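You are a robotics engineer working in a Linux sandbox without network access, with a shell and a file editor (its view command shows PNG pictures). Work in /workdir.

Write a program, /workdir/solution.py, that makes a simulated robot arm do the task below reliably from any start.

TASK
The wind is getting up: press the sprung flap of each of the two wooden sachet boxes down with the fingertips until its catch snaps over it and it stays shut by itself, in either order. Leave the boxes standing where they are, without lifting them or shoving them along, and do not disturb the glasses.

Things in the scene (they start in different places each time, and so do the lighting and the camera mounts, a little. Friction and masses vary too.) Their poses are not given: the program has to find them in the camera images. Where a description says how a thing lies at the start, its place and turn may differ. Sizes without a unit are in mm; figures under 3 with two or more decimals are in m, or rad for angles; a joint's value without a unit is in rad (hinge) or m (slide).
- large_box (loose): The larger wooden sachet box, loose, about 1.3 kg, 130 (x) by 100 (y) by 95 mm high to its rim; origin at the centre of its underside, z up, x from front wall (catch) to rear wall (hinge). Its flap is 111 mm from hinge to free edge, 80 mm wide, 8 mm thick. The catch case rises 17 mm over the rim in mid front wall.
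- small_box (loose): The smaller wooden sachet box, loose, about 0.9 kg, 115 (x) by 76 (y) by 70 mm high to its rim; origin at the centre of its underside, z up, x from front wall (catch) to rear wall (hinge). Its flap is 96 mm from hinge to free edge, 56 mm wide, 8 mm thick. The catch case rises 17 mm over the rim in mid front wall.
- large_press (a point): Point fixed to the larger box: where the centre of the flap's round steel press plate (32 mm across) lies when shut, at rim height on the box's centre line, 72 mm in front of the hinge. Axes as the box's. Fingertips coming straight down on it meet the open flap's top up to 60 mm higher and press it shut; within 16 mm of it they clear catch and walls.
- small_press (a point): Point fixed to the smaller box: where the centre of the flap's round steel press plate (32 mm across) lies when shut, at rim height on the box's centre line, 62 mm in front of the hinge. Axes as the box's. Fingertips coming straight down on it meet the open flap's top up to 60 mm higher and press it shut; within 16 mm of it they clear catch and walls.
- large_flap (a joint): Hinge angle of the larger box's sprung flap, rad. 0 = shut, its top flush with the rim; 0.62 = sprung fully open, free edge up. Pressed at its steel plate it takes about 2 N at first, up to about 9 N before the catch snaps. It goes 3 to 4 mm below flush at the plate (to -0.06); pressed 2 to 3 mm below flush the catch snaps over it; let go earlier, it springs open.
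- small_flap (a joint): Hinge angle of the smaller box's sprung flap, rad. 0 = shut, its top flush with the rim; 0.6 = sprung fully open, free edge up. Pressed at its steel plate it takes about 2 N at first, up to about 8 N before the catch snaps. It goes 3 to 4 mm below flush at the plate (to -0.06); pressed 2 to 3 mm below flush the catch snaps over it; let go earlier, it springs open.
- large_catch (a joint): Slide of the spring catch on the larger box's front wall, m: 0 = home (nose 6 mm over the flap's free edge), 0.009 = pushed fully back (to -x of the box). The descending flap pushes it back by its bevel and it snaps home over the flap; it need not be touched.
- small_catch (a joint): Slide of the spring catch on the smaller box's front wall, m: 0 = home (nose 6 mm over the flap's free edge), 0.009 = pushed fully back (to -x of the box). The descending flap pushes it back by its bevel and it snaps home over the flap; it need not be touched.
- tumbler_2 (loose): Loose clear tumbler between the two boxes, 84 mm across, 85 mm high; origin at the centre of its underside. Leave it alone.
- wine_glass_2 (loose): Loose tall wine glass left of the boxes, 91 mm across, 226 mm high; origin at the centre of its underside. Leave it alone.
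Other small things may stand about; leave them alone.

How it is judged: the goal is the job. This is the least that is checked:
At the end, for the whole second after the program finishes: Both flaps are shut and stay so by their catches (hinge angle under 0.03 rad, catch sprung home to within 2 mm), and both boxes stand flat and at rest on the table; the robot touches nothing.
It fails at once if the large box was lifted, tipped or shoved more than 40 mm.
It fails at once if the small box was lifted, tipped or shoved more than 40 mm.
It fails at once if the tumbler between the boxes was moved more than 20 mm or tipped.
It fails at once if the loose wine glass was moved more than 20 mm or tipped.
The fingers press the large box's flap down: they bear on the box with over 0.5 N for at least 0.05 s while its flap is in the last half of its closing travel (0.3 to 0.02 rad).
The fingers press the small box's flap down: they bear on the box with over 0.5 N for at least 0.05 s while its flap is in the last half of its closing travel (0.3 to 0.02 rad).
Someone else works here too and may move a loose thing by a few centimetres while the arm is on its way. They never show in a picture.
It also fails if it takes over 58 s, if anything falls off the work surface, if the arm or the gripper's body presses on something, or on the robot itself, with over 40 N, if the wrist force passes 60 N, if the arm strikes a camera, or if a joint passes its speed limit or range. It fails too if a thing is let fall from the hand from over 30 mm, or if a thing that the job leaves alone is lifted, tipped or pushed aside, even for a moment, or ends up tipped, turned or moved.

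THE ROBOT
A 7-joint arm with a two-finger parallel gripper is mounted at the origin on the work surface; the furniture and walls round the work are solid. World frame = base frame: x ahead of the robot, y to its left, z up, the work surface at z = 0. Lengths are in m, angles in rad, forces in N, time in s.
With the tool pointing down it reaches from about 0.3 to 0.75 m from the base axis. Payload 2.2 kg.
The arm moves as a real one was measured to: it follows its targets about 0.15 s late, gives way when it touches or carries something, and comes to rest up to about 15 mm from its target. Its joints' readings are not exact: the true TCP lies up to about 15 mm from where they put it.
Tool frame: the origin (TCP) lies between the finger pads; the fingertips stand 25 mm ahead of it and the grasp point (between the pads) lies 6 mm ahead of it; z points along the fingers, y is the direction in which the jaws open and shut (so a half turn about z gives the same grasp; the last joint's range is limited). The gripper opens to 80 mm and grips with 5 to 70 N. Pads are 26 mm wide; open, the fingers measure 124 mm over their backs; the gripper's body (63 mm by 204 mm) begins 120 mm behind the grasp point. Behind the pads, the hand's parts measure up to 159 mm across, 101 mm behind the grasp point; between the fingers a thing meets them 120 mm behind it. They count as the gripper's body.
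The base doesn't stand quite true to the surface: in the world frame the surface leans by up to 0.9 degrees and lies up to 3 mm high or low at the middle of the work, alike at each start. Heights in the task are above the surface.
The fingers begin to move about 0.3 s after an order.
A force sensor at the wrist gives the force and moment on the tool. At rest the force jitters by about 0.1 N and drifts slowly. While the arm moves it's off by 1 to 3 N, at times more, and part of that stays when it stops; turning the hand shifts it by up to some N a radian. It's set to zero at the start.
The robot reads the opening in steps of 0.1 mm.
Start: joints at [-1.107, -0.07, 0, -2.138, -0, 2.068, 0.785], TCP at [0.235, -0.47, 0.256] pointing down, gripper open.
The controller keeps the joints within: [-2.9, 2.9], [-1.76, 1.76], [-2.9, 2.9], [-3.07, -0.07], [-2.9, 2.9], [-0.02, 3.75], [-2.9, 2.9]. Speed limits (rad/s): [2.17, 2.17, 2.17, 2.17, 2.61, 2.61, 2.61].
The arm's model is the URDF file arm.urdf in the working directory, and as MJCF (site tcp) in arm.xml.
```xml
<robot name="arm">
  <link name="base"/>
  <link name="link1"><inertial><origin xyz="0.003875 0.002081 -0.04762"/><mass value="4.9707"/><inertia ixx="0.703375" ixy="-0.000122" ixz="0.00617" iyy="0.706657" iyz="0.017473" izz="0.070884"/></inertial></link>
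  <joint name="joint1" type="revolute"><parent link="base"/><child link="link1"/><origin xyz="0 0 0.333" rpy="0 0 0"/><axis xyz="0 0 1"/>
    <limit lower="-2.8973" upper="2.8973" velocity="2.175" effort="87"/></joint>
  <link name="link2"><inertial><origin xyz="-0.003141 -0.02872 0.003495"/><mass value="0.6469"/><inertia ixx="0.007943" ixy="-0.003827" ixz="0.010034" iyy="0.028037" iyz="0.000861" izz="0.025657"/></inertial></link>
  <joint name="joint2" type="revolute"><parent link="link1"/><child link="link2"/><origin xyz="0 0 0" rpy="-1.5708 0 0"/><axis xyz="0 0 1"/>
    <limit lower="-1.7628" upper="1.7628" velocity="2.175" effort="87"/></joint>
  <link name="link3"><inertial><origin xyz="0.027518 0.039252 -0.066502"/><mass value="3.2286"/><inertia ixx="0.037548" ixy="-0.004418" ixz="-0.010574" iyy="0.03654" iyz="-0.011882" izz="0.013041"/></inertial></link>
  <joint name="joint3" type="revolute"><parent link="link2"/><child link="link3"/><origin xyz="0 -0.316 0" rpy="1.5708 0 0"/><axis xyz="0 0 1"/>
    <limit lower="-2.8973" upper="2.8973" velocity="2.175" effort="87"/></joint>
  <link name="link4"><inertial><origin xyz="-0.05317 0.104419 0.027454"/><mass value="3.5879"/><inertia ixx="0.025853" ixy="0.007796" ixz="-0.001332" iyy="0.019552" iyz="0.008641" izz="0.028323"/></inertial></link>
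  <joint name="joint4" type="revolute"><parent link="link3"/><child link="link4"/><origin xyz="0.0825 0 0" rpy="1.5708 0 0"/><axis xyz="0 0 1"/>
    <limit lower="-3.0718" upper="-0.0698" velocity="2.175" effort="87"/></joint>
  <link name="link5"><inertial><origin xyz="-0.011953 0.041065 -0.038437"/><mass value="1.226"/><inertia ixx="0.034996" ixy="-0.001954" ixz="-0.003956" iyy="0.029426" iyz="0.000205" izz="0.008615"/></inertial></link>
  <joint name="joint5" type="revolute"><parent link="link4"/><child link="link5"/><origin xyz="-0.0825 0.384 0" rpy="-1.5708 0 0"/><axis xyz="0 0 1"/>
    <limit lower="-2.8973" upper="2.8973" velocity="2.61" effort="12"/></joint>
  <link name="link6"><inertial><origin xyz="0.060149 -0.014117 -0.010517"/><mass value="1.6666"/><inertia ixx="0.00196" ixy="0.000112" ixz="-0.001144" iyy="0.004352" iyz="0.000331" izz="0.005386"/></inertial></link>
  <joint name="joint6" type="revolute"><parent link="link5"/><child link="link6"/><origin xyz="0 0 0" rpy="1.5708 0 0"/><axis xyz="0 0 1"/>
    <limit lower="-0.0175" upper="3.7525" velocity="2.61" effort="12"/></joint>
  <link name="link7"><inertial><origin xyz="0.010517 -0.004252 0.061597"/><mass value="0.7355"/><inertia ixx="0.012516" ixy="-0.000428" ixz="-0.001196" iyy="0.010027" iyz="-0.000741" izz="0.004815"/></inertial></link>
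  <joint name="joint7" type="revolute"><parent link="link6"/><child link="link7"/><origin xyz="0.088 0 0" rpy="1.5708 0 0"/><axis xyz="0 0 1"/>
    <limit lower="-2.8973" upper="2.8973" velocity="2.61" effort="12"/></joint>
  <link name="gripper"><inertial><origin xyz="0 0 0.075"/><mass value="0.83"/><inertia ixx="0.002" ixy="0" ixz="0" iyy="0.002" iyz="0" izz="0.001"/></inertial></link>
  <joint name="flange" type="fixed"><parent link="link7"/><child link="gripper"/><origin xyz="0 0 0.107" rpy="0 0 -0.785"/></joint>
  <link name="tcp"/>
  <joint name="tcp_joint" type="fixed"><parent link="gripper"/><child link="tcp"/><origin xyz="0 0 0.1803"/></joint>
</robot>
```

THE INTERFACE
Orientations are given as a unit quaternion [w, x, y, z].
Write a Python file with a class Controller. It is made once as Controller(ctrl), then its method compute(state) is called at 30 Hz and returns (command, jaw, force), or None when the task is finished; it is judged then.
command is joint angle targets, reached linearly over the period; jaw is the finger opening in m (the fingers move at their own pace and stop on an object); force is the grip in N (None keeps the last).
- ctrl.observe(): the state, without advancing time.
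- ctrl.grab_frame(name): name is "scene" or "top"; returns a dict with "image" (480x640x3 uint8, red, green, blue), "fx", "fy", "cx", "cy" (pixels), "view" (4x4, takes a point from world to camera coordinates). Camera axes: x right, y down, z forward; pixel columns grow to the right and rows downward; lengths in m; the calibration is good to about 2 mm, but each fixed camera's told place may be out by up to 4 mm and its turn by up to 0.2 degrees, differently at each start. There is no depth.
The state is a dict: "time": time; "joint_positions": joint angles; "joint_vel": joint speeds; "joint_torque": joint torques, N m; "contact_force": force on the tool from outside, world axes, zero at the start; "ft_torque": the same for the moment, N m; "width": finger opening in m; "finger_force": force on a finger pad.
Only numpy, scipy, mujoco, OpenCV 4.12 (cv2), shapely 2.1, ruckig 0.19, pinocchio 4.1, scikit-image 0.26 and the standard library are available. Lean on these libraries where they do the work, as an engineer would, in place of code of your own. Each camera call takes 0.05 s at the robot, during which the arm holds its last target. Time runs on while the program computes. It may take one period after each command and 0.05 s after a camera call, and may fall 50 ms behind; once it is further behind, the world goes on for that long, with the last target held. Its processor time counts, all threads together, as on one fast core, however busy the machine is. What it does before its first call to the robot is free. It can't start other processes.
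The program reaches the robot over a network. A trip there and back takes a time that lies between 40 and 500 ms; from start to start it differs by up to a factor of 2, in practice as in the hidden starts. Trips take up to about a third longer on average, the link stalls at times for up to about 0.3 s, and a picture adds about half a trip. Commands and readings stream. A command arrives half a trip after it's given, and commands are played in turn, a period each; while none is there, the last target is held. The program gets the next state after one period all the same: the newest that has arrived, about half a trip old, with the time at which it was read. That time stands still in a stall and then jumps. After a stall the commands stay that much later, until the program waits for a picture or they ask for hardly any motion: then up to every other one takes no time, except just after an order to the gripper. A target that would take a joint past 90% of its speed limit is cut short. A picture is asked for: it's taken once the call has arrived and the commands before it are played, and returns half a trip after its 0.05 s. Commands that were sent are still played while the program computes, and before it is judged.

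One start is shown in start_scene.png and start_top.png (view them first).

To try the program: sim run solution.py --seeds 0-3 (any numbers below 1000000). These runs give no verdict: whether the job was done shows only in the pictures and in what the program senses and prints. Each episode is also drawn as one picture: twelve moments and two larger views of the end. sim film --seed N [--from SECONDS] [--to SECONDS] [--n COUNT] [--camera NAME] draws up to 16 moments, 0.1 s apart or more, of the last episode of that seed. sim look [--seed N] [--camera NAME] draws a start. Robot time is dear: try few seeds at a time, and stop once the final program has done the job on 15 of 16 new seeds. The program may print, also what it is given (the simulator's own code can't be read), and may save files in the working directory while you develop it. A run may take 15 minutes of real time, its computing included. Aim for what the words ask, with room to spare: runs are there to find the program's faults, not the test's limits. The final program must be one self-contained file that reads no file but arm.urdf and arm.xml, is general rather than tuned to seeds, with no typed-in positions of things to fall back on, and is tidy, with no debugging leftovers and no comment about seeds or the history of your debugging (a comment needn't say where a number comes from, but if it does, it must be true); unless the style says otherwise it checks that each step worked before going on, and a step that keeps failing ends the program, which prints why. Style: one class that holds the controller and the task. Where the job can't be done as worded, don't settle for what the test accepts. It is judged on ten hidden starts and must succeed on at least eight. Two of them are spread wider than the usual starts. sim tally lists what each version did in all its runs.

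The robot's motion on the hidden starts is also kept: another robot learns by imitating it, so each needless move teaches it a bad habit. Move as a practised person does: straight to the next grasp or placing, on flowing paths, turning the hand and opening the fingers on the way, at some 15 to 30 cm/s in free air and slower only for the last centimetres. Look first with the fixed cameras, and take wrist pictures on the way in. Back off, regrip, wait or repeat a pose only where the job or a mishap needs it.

View /workdir/start_scene.png

View /workdir/start_top.png

```bash
cd /workdir; ls -la; cat arm.xml; sim --help; sim run --help; sim look --help; nproc
```

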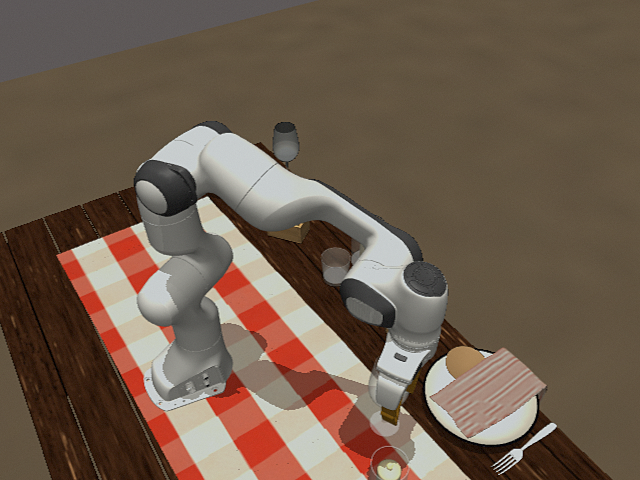

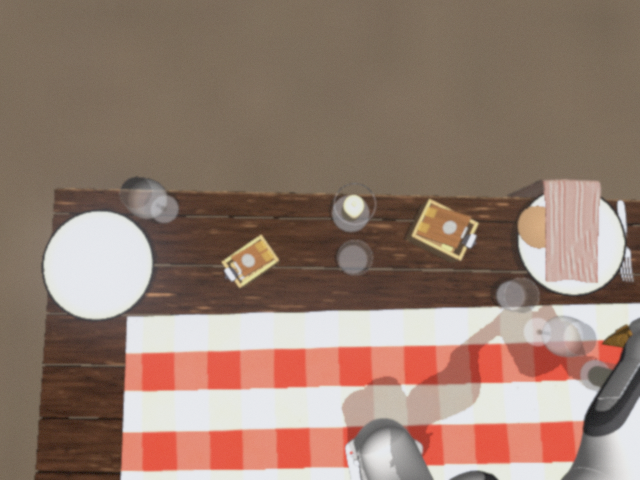

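```text
total 892
drwxr-xr-x  3 agent agent   4096 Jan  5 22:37 .
drwxr-xr-x 23 root  root    4096 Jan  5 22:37 ..
-rw-r--r--  1 agent agent   3568 Jan  1  1970 arm.urdf
-rw-r--r--  1 agent agent   2540 Jan  1  1970 arm.xml
drwxr-xr-x  2 agent agent   4096 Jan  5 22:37 pics
-rw-r--r--  1 agent agent 473050 Jan  1  1970 start_scene.png
-rw-r--r--  1 agent agent 415035 Jan  1  1970 start_top.png
<mujoco model="arm">
  <compiler angle="radian" eulerseq="XYZ"/>
  <worldbody>
    <body name="link1" pos="0 0 0.333" euler="0 0 0">
      <joint name="joint1" axis="0 0 1" range="-2.8973 2.8973" armature="0.135"/>
      <inertial pos="0.003875 0.002081 -0.04762" mass="4.9707" fullinertia="0.703375 0.706657 0.070884 -0.000122 0.00617 0.017473"/>
      <body name="link2" pos="0 0 0" euler="-1.5708 0 0">
        <joint name="joint2" axis="0 0 1" range="-1.7628 1.7628" armature="0.271"/>
        <inertial pos="-0.003141 -0.02872 0.003495" mass="0.6469" fullinertia="0.007943 0.028037 0.025657 -0.003827 0.010034 0.000861"/>
        <body name="link3" pos="0 -0.316 0" euler="1.5708 0 0">
          <joint name="joint3" axis="0 0 1" range="-2.8973 2.8973" armature="0.0984"/>
          <inertial pos="0.027518 0.039252 -0.066502" mass="3.2286" fullinertia="0.037548 0.03654 0.013041 -0.004418 -0.010574 -0.011882"/>
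          <body name="link4" pos="0.0825 0 0" euler="1.5708 0 0">
            <joint name="joint4" axis="0 0 1" range="-3.0718 -0.0698" armature="0.0771"/>
            <inertial pos="-0.05317 0.104419 0.027454" mass="3.5879" fullinertia="0.025853 0.019552 0.028323 0.007796 -0.001332 0.008641"/>
            <body name="link5" pos="-0.0825 0.384 0" euler="-1.5708 0 0">
              <joint name="joint5" axis="0 0 1" range="-2.8973 2.8973" armature="0.0378"/>
              <inertial pos="-0.011953 0.041065 -0.038437" mass="1.226" fullinertia="0.034996 0.029426 0.008615 -0.001954 -0.003956 0.000205"/>
              <body name="link6" pos="0 0 0" euler="1.5708 0 0">
                <joint name="joint6" axis="0 0 1" range="-0.0175 3.7525" armature="0.0402"/>
                <inertial pos="0.060149 -0.014117 -0.010517" mass="1.6666" fullinertia="0.00196 0.004352 0.005386 0.000112 -0.001144 0.000331"/>
                <body name="link7" pos="0.088 0 0" euler="1.5708 0 0">
                  <joint name="joint7" axis="0 0 1" range="-2.8973 2.8973" armature="0.0228"/>
                  <inertial pos="0.010517 -0.004252 0.061597" mass="0.7355" fullinertia="0.012516 0.010027 0.004815 -0.000428 -0.001196 -0.000741"/>
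                  <body name="gripper" pos="0 0 0.107" euler="0 0 -0.785">
                    <inertial pos="0 0 0.075" mass="0.83" diaginertia="0.002 0.002 0.001"/>
                    <site name="tcp" pos="0 0 0.1803"/>
                  </body>
                </body>
              </body>
            </body>
          </body>
        </body>
      </body>
    </body>
  </worldbody>
</mujoco>usage: sim [-h] {run,look,film,tally} ...

positional arguments:
  {run,look,film,tally}

options:
  -h, --help            show this help message and exit
usage: sim run [-h] [--seeds SEEDS] [--film] program

positional arguments:
  program

options:
  -h, --help     show this help message and exit
  --seeds SEEDS
  --film
usage: sim look [-h] [--seed SEED] [--camera CAMERA]

options:
  -h, --help       show this help message and exit
  --seed SEED
  --camera CAMERA
4
```

```bash
cd /workdir; for s in 0 1 2 3 4 5 6 7; do sim look --seed $s --camera top; done; sim look --seed 1; ls pics; sim tally; which python python3; python3 -c "import cv2, mujoco, matplotlib"
```

```text
picture: /workdir/pics/look_1.png
picture: /workdir/pics/look_2.png
picture: /workdir/pics/look_3.png
picture: /workdir/pics/look_4.png
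picture: /workdir/pics/look_5.png
picture: /workdir/pics/look_6.png
picture: /workdir/pics/look_7.png
picture: /workdir/pics/look_8.png
picture: /workdir/pics/look_9.png
look_1.png
look_2.png
look_3.png
look_4.png
look_5.png
look_6.png
look_7.png
look_8.png
look_9.png
no runs yet
/bin/python
/bin/python3
Traceback (most recent call last):
  File "<string>", line 1, in <module>
    import cv2, mujoco, matplotlib
ModuleNotFoundError: No module named 'matplotlib'
```

```bash
cd /workdir; mkdir -p dev; python3 -c "
import cv2,numpy as np
ims=[cv2.imread(f'pics/look_{i}.png') for i in range(1,10)]
print([i.shape for i in ims])
c=[i[130:480] for i in ims[:8]]
cv2.imwrite('dev/m.png',np.vstack([np.hstack(c[i:i+2]) for i in range(0,8,2)]))
a=cv2.imread('start_top.png')
cv2.imwrite('dev/z.png',cv2.resize(a[180:310,200:500],None,fx=5,fy=5,interpolation=cv2.INTER_CUBIC))
"
```

View /workdir/dev/m.png

View /workdir/dev/z.png

View /workdir/pics/look_9.png

```text
[(480, 640, 3), (480, 640, 3), (480, 640, 3), (480, 640, 3), (480, 640, 3), (480, 640, 3), (480, 640, 3), (480, 640, 3), (480, 640, 3)]
```

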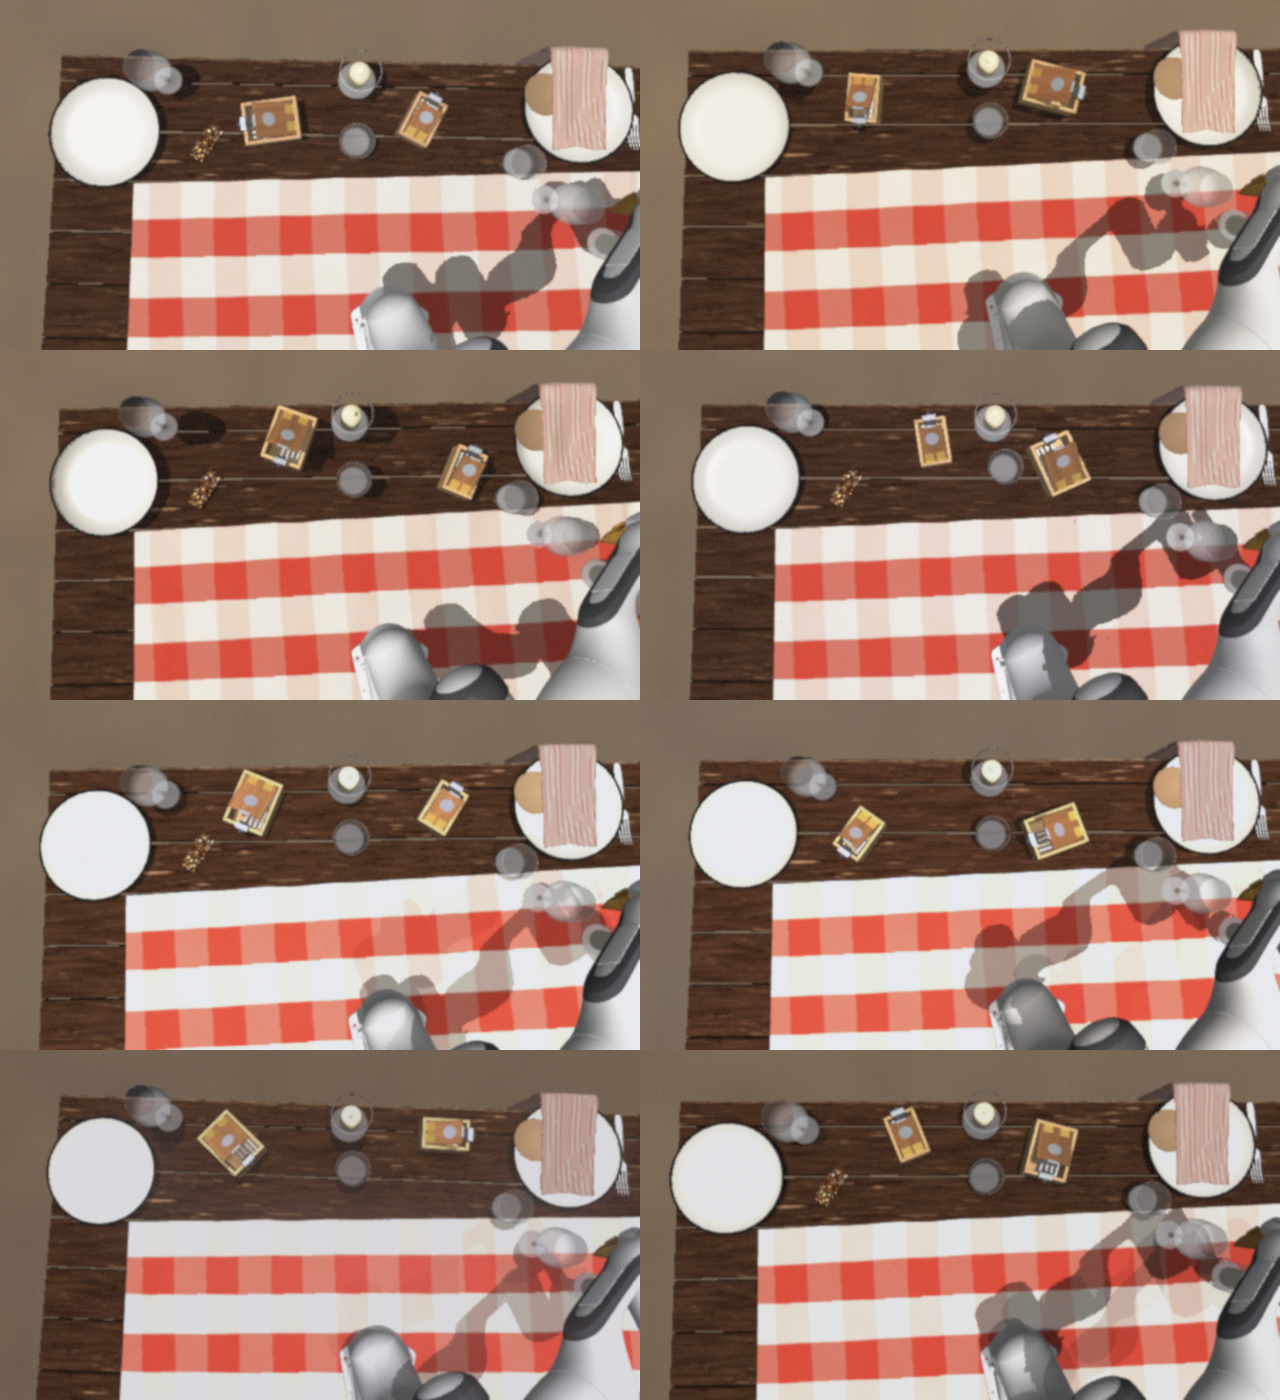

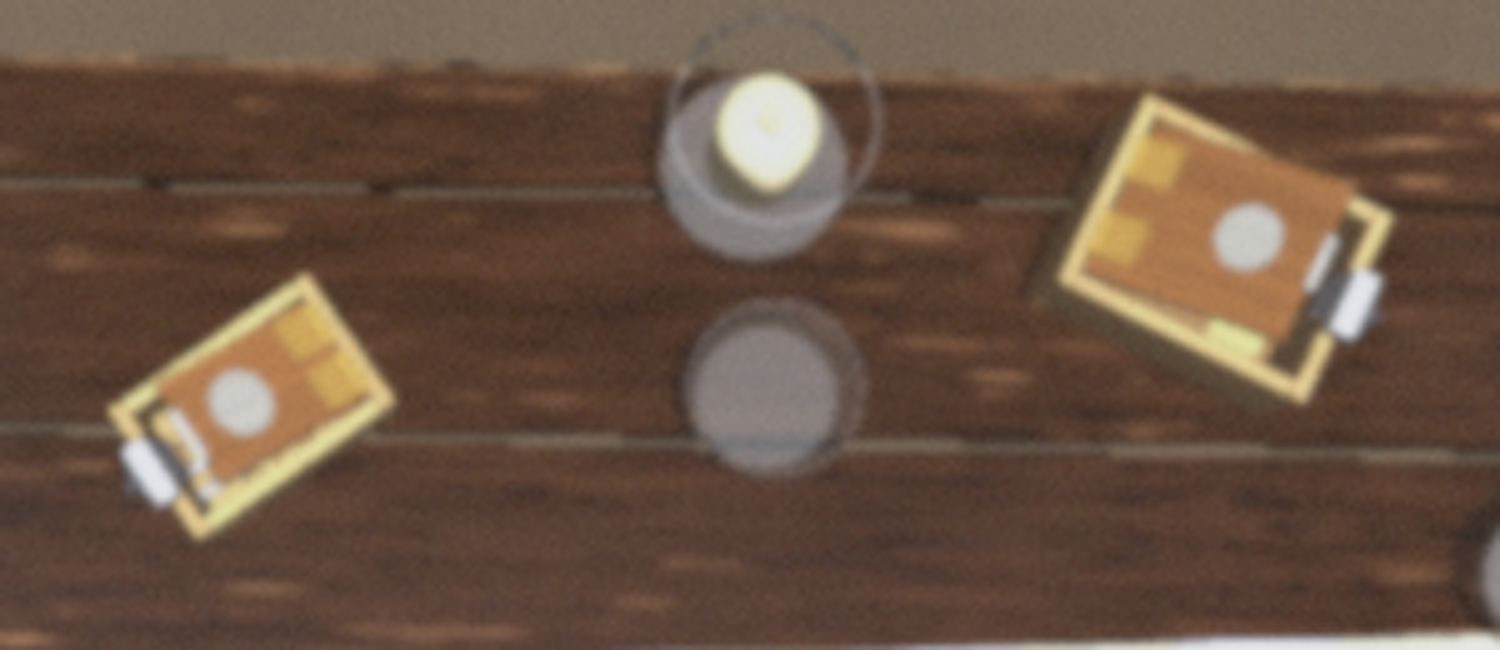

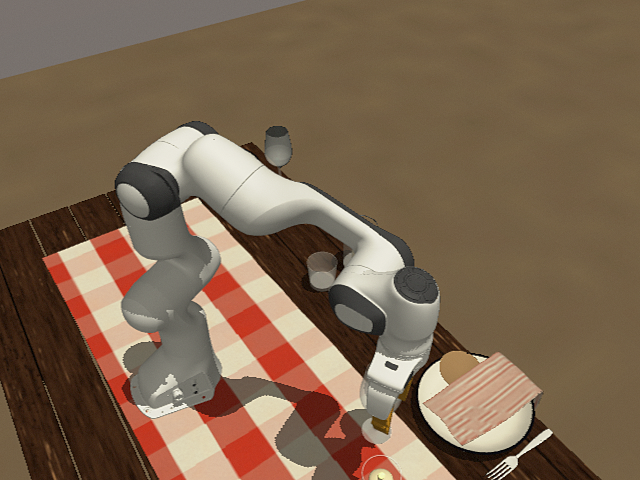

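```bash
cd /workdir; cat > dev/probe.py <<'E'
import numpy as np, pickle, os, time
class Controller:
    def __init__(s, ctrl):
        s.c=ctrl; s.n=0
    def compute(s, st):
        s.n+=1
        print(s.n, st['time'], s.c.observe()['time'])
        if s.n==1: s.q=np.array(st['joint_positions']); print(st)
        if s.n==3:
            f={}
            for n in ('top','scene'):
                f[n]=s.c.grab_frame(n); print('after',s.c.observe()['time'],{k:v for k,v in f[n].items() if k!='image'})
            pickle.dump(f,open('dev/probe_%d.pkl'%(time.time_ns()%10**9),'wb'))
        if s.n>6: return None
        return s.q,0.08,None
E
sim run dev/probe.py --seeds 0-1; ls dev
```

```text
seed 0: ran (1.92 s)
  peaks (forces smoothed over 0.04 s; joint_speed as a share of its limit): {'wrist_N': 0.13, 'joint_speed': 0.0}
  printed:
    1 0.0 0.0
    {'time': 0.0, 'joint_positions': array([-1.10700895e+00, -6.69280459e-02,  1.71572343e-05, -2.13739668e+00,
           -1.90789692e-07,  2.06799329e+00,  7.85016846e-01]), 'joint_vel': array([-1.07074403e-03, -8.44775630e-04, -5.19518831e-04, -9.22431851e-05,
            5.95258370e-04,  2.41265293e-03,  3.18972957e-04]), 'joint_torque': array([-7.61469273e-02, -2.89258347e+01, -3.82608202e-02,  2.28884576e+01,
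            5.57291898e-01,  2.41434811e+00,  1.76012260e-03]), 'contact_force': array([0., 0., 0.]), 'ft_torque': array([-0.0037522 , -0.00242706, -0.0056439 ]), 'finger_force': 0.0, 'width': 0.08054599999999999}
    2 0.0 0.0
    3 0.0167 0.0167
    after 0.2 {'fx': 553.1719249187385, 'fy': 553.1719249187385, 'cx': 320.70437682638527, 'cy': 238.69752361984126, 'view': array([[ 0.00402919, -0.99988597,  0.01455369,  0.16795944],
           [-0.99406839, -0.00558665, -0.10861319,  0.50322695],
           [ 0.10868211, -0.01402974, -0.99397755,  1.34816658],
           [ 0.        ,  0.        ,  0.        ,  1.        ]])}
    after 0.3917 {'fx': 610.3493550121746, 'fy': 610.3493550121746, 'cx': 323.0161723184841, 'cy': 236.4136464243562, 'view': array([[ 0.82217398, -0.56913374, -0.01080389, -0.30391053],
           [-0.39180167, -0.55202671, -0.73604209,  0.32594023],
           [ 0.41294235,  0.60938764, -0.67684956,  1.54617255],
           [ 0.        ,  0.        ,  0.        ,  1.        ]])}
    4 0.425 0.425
    5 0.45 0.45
    6 0.5 0.5
    7 0.5333 0.5333
seed 1: ran (1.97 s)
  peaks (forces smoothed over 0.04 s; joint_speed as a share of its limit): {'wrist_N': 0.13, 'joint_speed': 0.0}
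  printed:
    1 0.0 0.0
    {'time': 0.0, 'joint_positions': array([-1.10699812e+00, -6.69181185e-02,  2.05049049e-06, -2.13740746e+00,
            2.86923008e-06,  2.06802194e+00,  7.84995435e-01]), 'joint_vel': array([-0.00090336, -0.00041967,  0.00166437,  0.00089801,  0.00073894,
            0.00154378,  0.00064692]), 'joint_torque': array([-6.59850800e-02, -2.88502209e+01, -1.91051210e-03,  2.29784673e+01,
            6.24647708e-01,  2.44338911e+00,  5.76213914e-04]), 'contact_force': array([0., 0., 0.]), 'ft_torque': array([ 0.00556946, -0.01274266,  0.00377005]), 'finger_force': 0.0, 'width': 0.08054599999999999}
    2 0.0 0.0
    3 0.0167 0.0167
    after 0.2083 {'fx': 553.1719249187385, 'fy': 553.1719249187385, 'cx': 320.70437682638527, 'cy': 238.69752361984126, 'view': array([[-0.01942828, -0.99963356,  0.01884908,  0.15883164],
           [-0.99627693,  0.01777237, -0.08435893,  0.46804246],
           [ 0.08399303, -0.02041785, -0.99625714,  1.35811789],
           [ 0.        ,  0.        ,  0.        ,  1.        ]])}
    after 0.4167 {'fx': 610.3493550121746, 'fy': 610.3493550121746, 'cx': 323.0161723184841, 'cy': 236.4136464243562, 'view': array([[ 0.8272792 , -0.56168848,  0.01073209, -0.32590255],
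           [-0.37199385, -0.56200415, -0.73876377,  0.34428777],
           [ 0.42098658,  0.60717163, -0.673879  ,  1.52812527],
           [ 0.        ,  0.        ,  0.        ,  1.        ]])}
    4 0.4333 0.4333
    5 0.4917 0.4917
    6 0.525 0.525
    7 0.5667 0.5667
seed 0 drawn, picture: /workdir/pics/film_2_0.png
seed 1 drawn, picture: /workdir/pics/film_2_1.png
2 run
m.png
probe.py
probe_546505836.pkl
probe_68681169.pkl
z.png
```

```bash
cd /workdir; python3 -c "
import pickle,glob,numpy as np,cv2
np.set_printoptions(precision=3,suppress=True)
for p in sorted(glob.glob('dev/probe_*.pkl')):
    F=pickle.load(open(p,'rb'))
    for n,f in F.items():
        print(p,n,np.linalg.inv(f['view'])[:3,3])
    f=F['top'];T=np.linalg.inv(f['view'])
    print([np.abs(f['image'][...,::-1].astype(int)-cv2.imread(f'pics/look_{i}.png')).mean() for i in (1,2)])
    def bp(u,v,z):
        d=T[:3,:3]@[(u-f['cx'])/f['fx'],(v-f['cy'])/f['fy'],1];return T[:3,3]+d*(z-T[2,3])/d[2]
    if abs(f['view'][0,0]-0.004)<1e-3:
        for n,a in dict(large=(270,250,.095),small=(422,250,.07),tumb=(356,272,0),candle=(357,210,0),wine=(168,210,0),wine1=(545,330,0),tumb1=(521,293,0),c2=(601,373,0),plate=(578,240,0)).items(): print(n,bp(*a))
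"
```

View /workdir/pics/film_2_0.png

```text
dev/probe_546505836.pkl top [0.355 0.178 1.39 ]
dev/probe_546505836.pkl scene [-0.246 -0.917  1.288]
[np.float64(26.735370008680555), np.float64(1.7520073784722223)]
dev/probe_68681169.pkl top [0.353 0.19  1.392]
dev/probe_68681169.pkl scene [-0.261 -0.935  1.283]
[np.float64(1.7365690104166667), np.float64(26.731314019097223)]
large [0.467 0.29  0.095]
small [ 0.472 -0.073  0.07 ]
tumb [0.421 0.081 0.   ]
candle [0.579 0.078 0.   ]
wine [0.576 0.558 0.   ]
wine1 [ 0.279 -0.392  0.   ]
tumb1 [ 0.371 -0.335  0.   ]
c2 [ 0.174 -0.528  0.   ]
plate [ 0.506 -0.486  0.   ]
```

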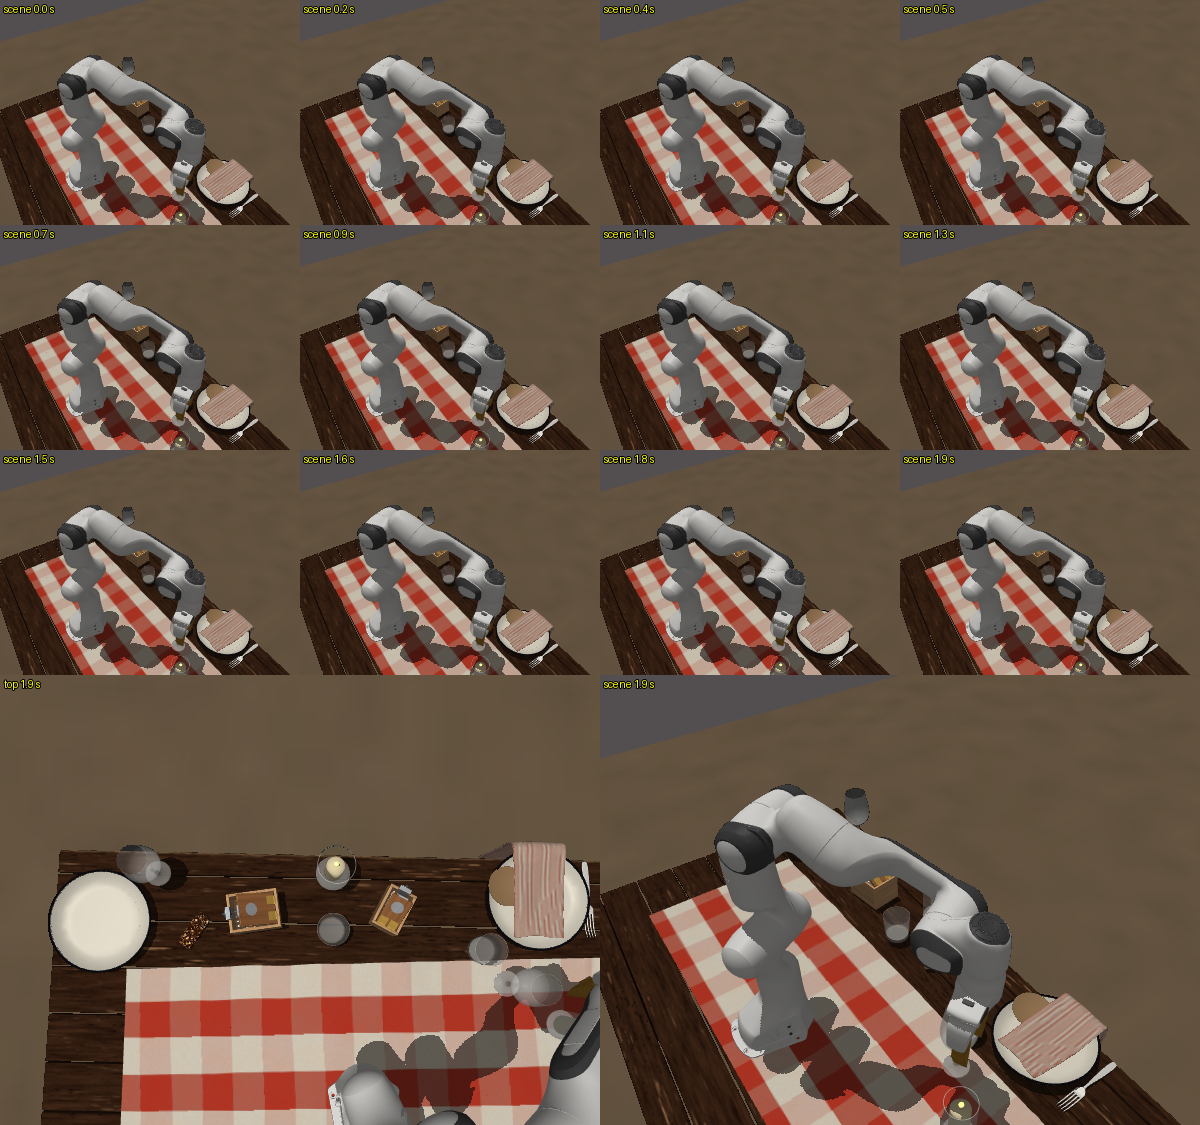

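```bash
cd /workdir; python3 -c "
import cv2,numpy as np
P=[(1,270,120),(1,422,120),(2,222,98),(2,412,88),(3,289,88),(3,465,121),(4,292,90),(4,420,112),(5,253,103),(5,443,108),(6,219,133),(6,416,130),(7,231,92),(7,447,84),(8,267,84),(8,410,102)]
c=[cv2.resize(cv2.imread(f'pics/look_{i}.png')[v+130-44:v+130+44,u-44:u+44],None,fx=4.5,fy=4.5,interpolation=cv2.INTER_CUBIC) for i,u,v in P]
cv2.imwrite('dev/m.png',np.vstack([np.hstack(c[i:i+4]) for i in range(0,16,4)]))
"
```

View /workdir/dev/m.png

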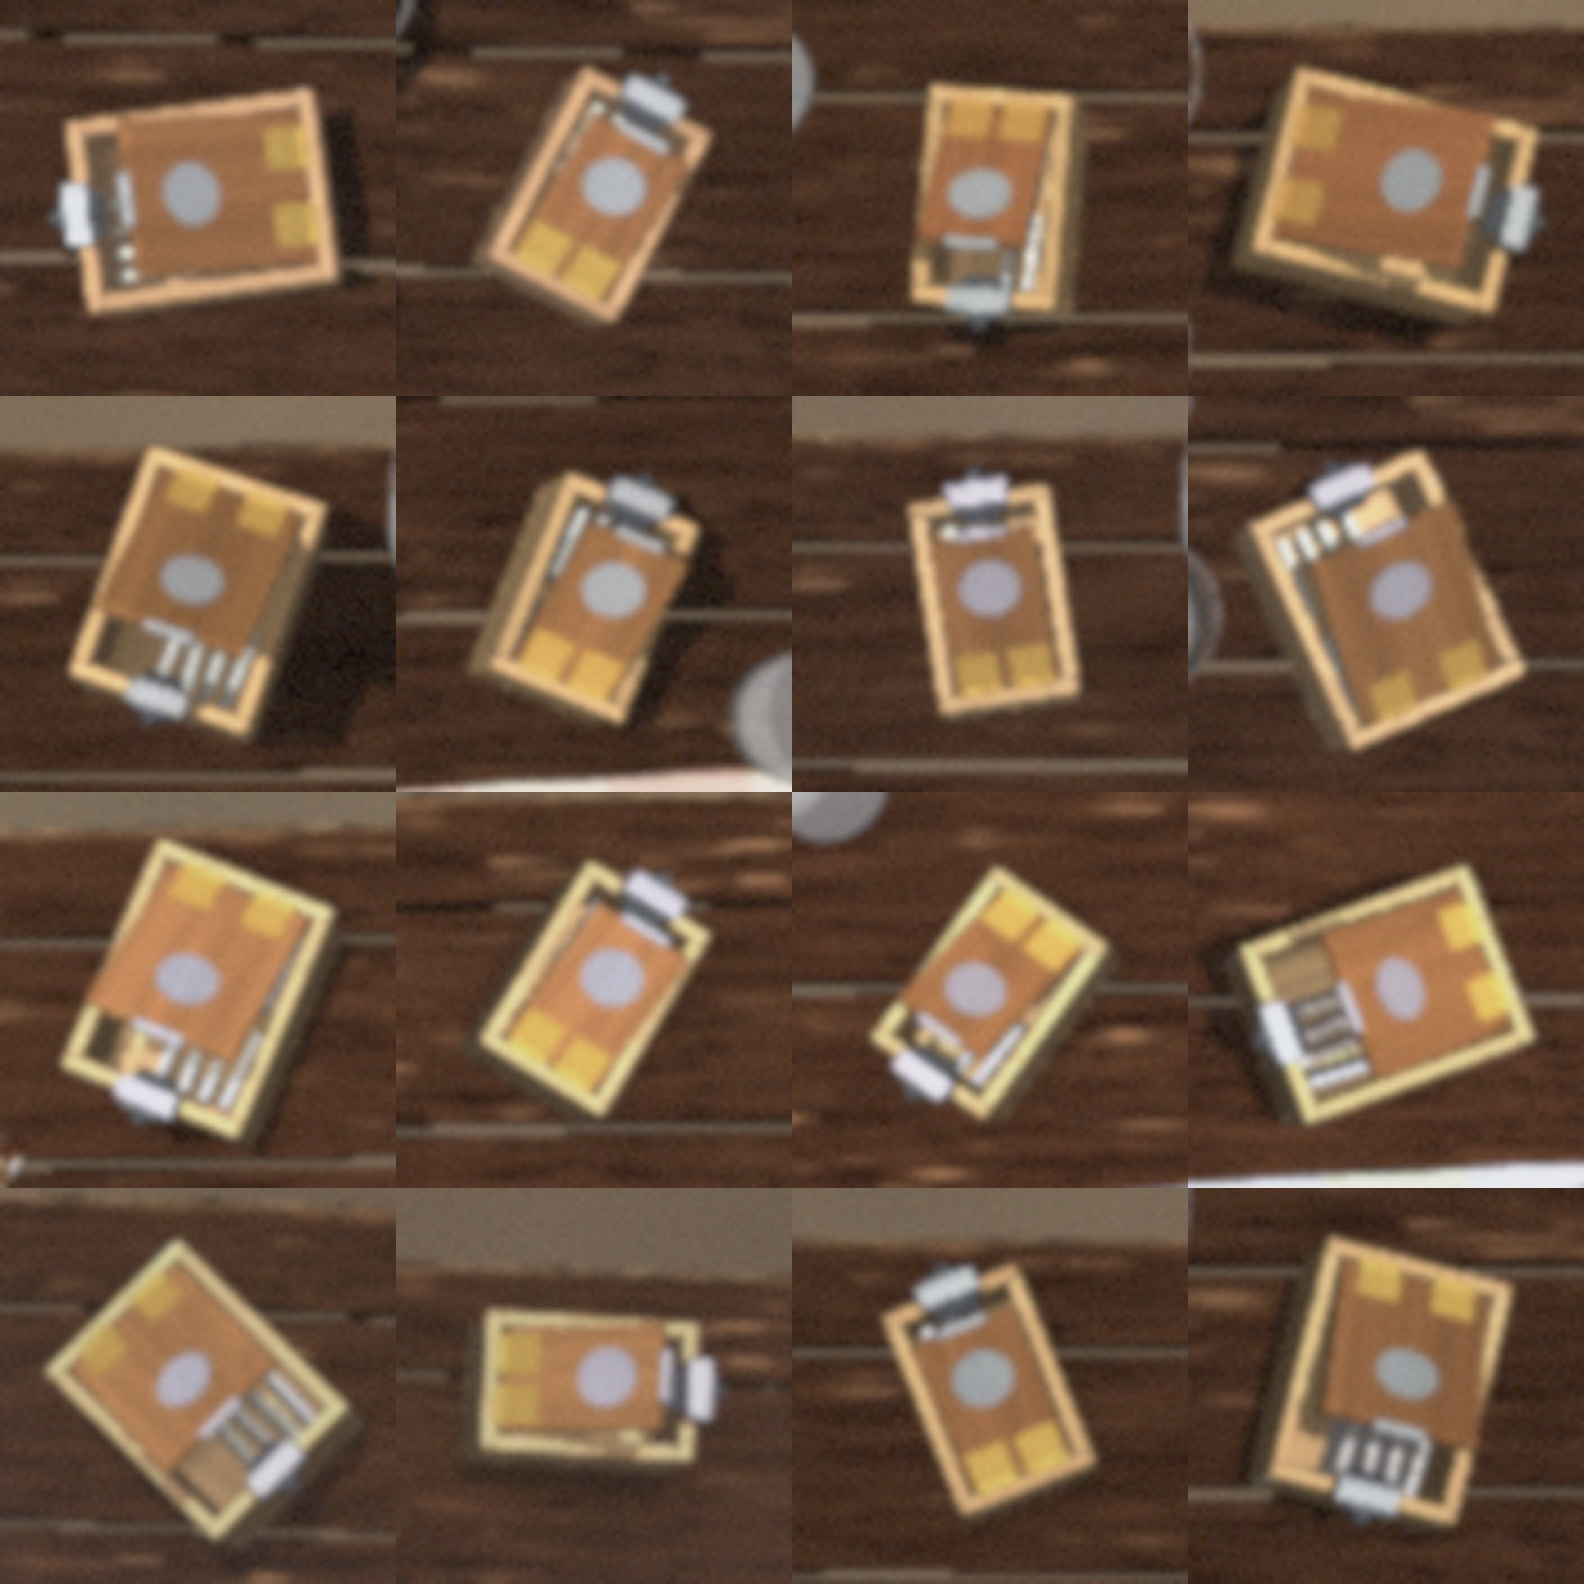

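```bash
cd /workdir; cat > dev/vis.py <<'E'
import cv2, numpy as np
from types import SimpleNamespace as NS
SIZES=dict(large=NS(length=.130,width=.100,height=.095,flap=.111,flap_width=.080,plate=.072,open=.62),
           small=NS(length=.115,width=.076,height=.070,flap=.096,flap_width=.056,plate=.062,open=.60))
WALL=.008; HINGE=.009
GROUND,RIM,INSIDE,FLAP,BRASS,PLATE,CASE,NOSE,EDGE,CASE_SIDE,SIDE=range(11)
PAL=np.array([(70,45,32),(220,180,120),(110,90,65),(165,108,65),(200,160,70),(170,170,175),(205,205,210),(70,70,75),(75,48,28),(85,85,90)]+[(90,70,42)]*4,np.float32)
def rz(a): c,s=np.cos(a),np.sin(a); return np.array([[c,-s,0],[s,c,0],[0,0,1]])
def project(f,p):
    c=p@f['view'][:3,:3].T+f['view'][:3,3]
    return c[...,:2]/c[...,2:]*(f['fx'],f['fy'])+(f['cx'],f['cy'])
def eye(f): return -f['view'][:3,:3].T@f['view'][:3,3]
def back(f,uv,z):
    d=f['view'][:3,:3].T@[(uv[0]-f['cx'])/f['fx'],(uv[1]-f['cy'])/f['fy'],1];e=eye(f);return e+d*(z-e[2])/d[2]
def rect(x0,x1,y0,y1,z): return np.array([(x0,y0,z),(x1,y0,z),(x1,y1,z),(x0,y1,z)])
def sides(top,bot): return [np.array([bot[i-1],bot[i],top[i],top[i-1]]) for i in range(4)]
def faces(b,ang,from_front):
    l,w,h,fw=b.length/2,b.width/2,b.height,b.flap_width/2
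    rim=rect(-l,l,-w,w,h)
    body=[(SIDE+i,s) for i,s in enumerate(sides(rim,rim*(1,1,0)))]+[(RIM,rim),(INSIDE,rect(WALL-l,l-WALL,WALL-w,w-WALL,h))]
    top=rect(-b.flap,0,-fw,fw,0); under=top-(0,0,.008)
    t=np.linspace(0,2*np.pi,16,endpoint=False)
    flap=[(EDGE,s) for s in sides(top,under)+[under[::-1]] if ang>.1]+[(FLAP,top),(PLATE,np.c_[.016*np.cos(t)-b.plate,.016*np.sin(t),0*t]),(PLATE,rect(-b.flap,.007-b.flap,-.015,.015,0))]
    flap+=[(BRASS,rect(-.022,0,y-.011,y+.011,0)) for y in(-fw/2,fw/2)]
    c,s=np.cos(ang),np.sin(ang);R=np.array([[c,0,s],[0,1,0],[-s,0,c]])
    flap=[(k,p@R.T+(l-HINGE,0,h)) for k,p in flap]
    case=rect(-l-.008,-l+.006,-.017,.017,h+.017)
    catch=[(NOSE,rect(-l,-l+.016,-.012,.012,h+.005))]+[(CASE_SIDE,s) for s in sides(case,case-(0,0,.017))]+[(CASE,case)]
    return body+(flap+catch if from_front or ang<.2 else catch+flap)
SS=3
def labels(f,b,pose,roi,ss=SS):
    x,y,yaw,ang=pose;R=rz(yaw);e=R.T@(eye(f)-(x,y,0))
    F=faces(b,ang,e[0]<0)
    uv=project(f,np.vstack([p for _,p in F])@R.T+(x,y,0))
    uv=np.round(((uv-roi[:2]+.5)*ss-.5)*16).astype(np.int32)
    im=np.zeros((roi[3]*ss,roi[2]*ss),np.uint8);i=0
    for k,p in F:
        q=uv[i:i+len(p)];i+=len(p)
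        if cv2.contourArea(q,True)<0: cv2.fillConvexPoly(im,q,k,cv2.LINE_8,4)
    return im
def paint(lab,pal,ss=SS,blur=.9):
    lut=np.zeros((256,1,3),np.uint8);lut[:len(pal),0]=np.clip(pal,0,255)
    im=cv2.resize(cv2.LUT(cv2.merge([lab]*3),lut),None,fx=1/ss,fy=1/ss,interpolation=cv2.INTER_AREA)
    return cv2.GaussianBlur(im.astype(np.float32),(5,5),blur)
def window(f,b,pose,half):
    c=project(f,np.array([pose[0],pose[1],b.height*.8]))
    u=int(np.clip(c[0]-half,0,640-2*half));v=int(np.clip(c[1]-half,0,480-2*half))
    return np.array([u,v,2*half,2*half]), f['image'][v:v+2*half,u:u+2*half].astype(np.float32)
def plates(f):
    im=cv2.GaussianBlur(f['image'],(0,0),.8).astype(np.float32);r,g,b=cv2.split(im)
    sat=(r-b)/(r+10)
    grey=((np.abs(sat)<.22)&(g>90)).astype(np.float32)
    wood=((sat>.35)&(g>.52*r)&(g<.8*r)&(g-b>.14*r)&(r>95)).astype(np.float32)
    rad=.016*f['fx']/(eye(f)[2]-.12)
    d=np.hypot(*np.mgrid[-14:15,-14:15])/rad
    k1=(d<.65).astype(np.float32);k2=((d>1.2)&(d<1.65)).astype(np.float32)
    s=cv2.filter2D(grey,-1,k1/k1.sum())*cv2.filter2D(wood,-1,k2/k2.sum())
    s=cv2.GaussianBlur(s,(0,0),1)
    out=[]
    for _ in range(4):
        _,m,_,p=cv2.minMaxLoc(s);out.append((m,p));cv2.circle(s,p,20,0,-1)
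    return out
def ncc(a,b,m):
    a=a[m];b=b[m];a=a-a.mean(0);b=b-b.mean(0);return (a*b).sum()/np.sqrt((a*a).sum()*(b*b).sum())
def coarse(f,b,uv):
    p=back(f,uv,b.height+b.plate*np.sin(b.open));dx=b.length/2-HINGE-b.plate*np.cos(b.open);best=[]
    for yaw in np.radians(np.arange(0,360,10)):
        pose=np.array([p[0]-dx*np.cos(yaw),p[1]-dx*np.sin(yaw),yaw,b.open])
        roi,im=window(f,b,pose,48);lab=labels(f,b,pose,roi,1)
        best.append((ncc(im,paint(lab,PAL,1,1.3),cv2.dilate(lab,np.ones((7,7)))>0),pose))
    return max(best,key=lambda x:x[0])
def refine(f,b,pose,n=8):
    pose=pose.copy();roi,im=window(f,b,pose,48);pal=PAL.copy();st=np.array([.001,.001,.02,.02])
    for it in range(n):
        lab=labels(f,b,pose,roi);l1=lab[1::3,1::3];m=cv2.dilate(l1,np.ones((7,7)))>0
        for _ in range(2):
            r=(im-paint(lab,pal))[m];w=1/(1+(r*r).sum(1)/40**2)
            pal+=np.stack([np.bincount(l1[m],w*r[:,c],len(pal)) for c in range(3)],1)/(np.bincount(l1[m],w,len(pal))[:,None]+1)
        model=paint(lab,pal);r=(im-model)[m];w=np.repeat(1/(1+(r*r).sum(1)/40**2),3)
        J=np.stack([(paint(labels(f,b,pose+d,roi),pal)-paint(labels(f,b,pose-d,roi),pal))[m].ravel()/2 for d in np.diag(st)],1)
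        dx=np.linalg.solve(J.T@(J*w[:,None]),J.T@(w*r.ravel()));pose+=dx*st*1.3
    return pose,ncc(im,model,m),im,model
if __name__=='__main__':
    import pickle,glob,time
    np.set_printoptions(precision=4,suppress=True);rows=[]
    for p in sorted(glob.glob('dev/probe_*.pkl')):
        f=pickle.load(open(p,'rb'))['top'];t=time.time();P=plates(f);print(P,time.time()-t)
        for m,uv in P[:2]:
            res=[]
            for n,b in SIZES.items():
                t=time.time();s,pose=coarse(f,b,uv);t1=time.time();r=refine(f,b,pose);print(n,s,pose,r[:2],t1-t,time.time()-t1);res.append(r)
            r=max(res,key=lambda r:r[1]);rows.append(np.vstack([r[2],r[3],128+r[2]-r[3]]))
    cv2.imwrite('dev/m.png',cv2.resize(np.hstack(rows).clip(0,255).astype(np.uint8)[...,::-1],None,fx=4,fy=4,interpolation=cv2.INTER_CUBIC))
E
python3 dev/vis.py
```

View /workdir/dev/m.png

```text
[(0.9673875570297241, (417, 214)), (0.860220730304718, (219, 226)), (0.2386726289987564, (437, 218)), (0.20162132382392883, (626, 323))] 0.036679983139038086
large 0.8349165 [ 0.5146 -0.0666  1.2217  0.62  ] (array([ 0.5157, -0.0691,  1.2979,  0.636 ]), np.float32(0.94094664)) 0.020218849182128906 0.04867672920227051
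small 0.35639092 [ 0.5191 -0.073   1.0472  0.6   ] (array([ 0.5199, -0.0747,  1.1691,  0.5862]), np.float32(0.4934166)) 0.017366647720336914 0.05048060417175293
large 0.42451262 [0.4964 0.3819 5.9341 0.62  ] (array([0.4942, 0.3804, 6.1696, 0.6572]), np.float32(0.87123597)) 0.0198061466217041 0.04796910285949707
small 0.81213516 [0.5001 0.3875 6.1087 0.6   ] (array([0.4985, 0.3868, 6.1902, 0.5892]), np.float32(0.93858373)) 0.017447948455810547 0.04748415946960449
[(0.9502817988395691, (268, 249)), (0.9226068258285522, (426, 248)), (0.2913784682750702, (437, 231)), (0.24523265659809113, (248, 250))] 0.029256343841552734
large 0.88933194 [0.4665 0.2892 4.8869 0.62  ] (array([0.4677, 0.2899, 4.8526, 0.6111]), np.float32(0.9633784)) 0.019899845123291016 0.04839587211608887
small 0.30954164 [0.4703 0.2921 5.236  0.6   ] (array([0.4737, 0.2885, 5.1057, 0.4407]), np.float32(0.37980503)) 0.016699552536010742 0.04550957679748535
large 0.52394205 [ 0.4683 -0.0671  2.4435  0.62  ] (array([ 0.4711, -0.0671,  2.6201,  0.6706]), np.float32(0.89206094)) 0.019463539123535156 0.04802298545837402
small 0.88883835 [ 0.4709 -0.074   2.618   0.6   ] (array([ 0.4742, -0.0746,  2.6546,  0.6138]), np.float32(0.97252715)) 0.01675128936767578 0.046742916107177734
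```

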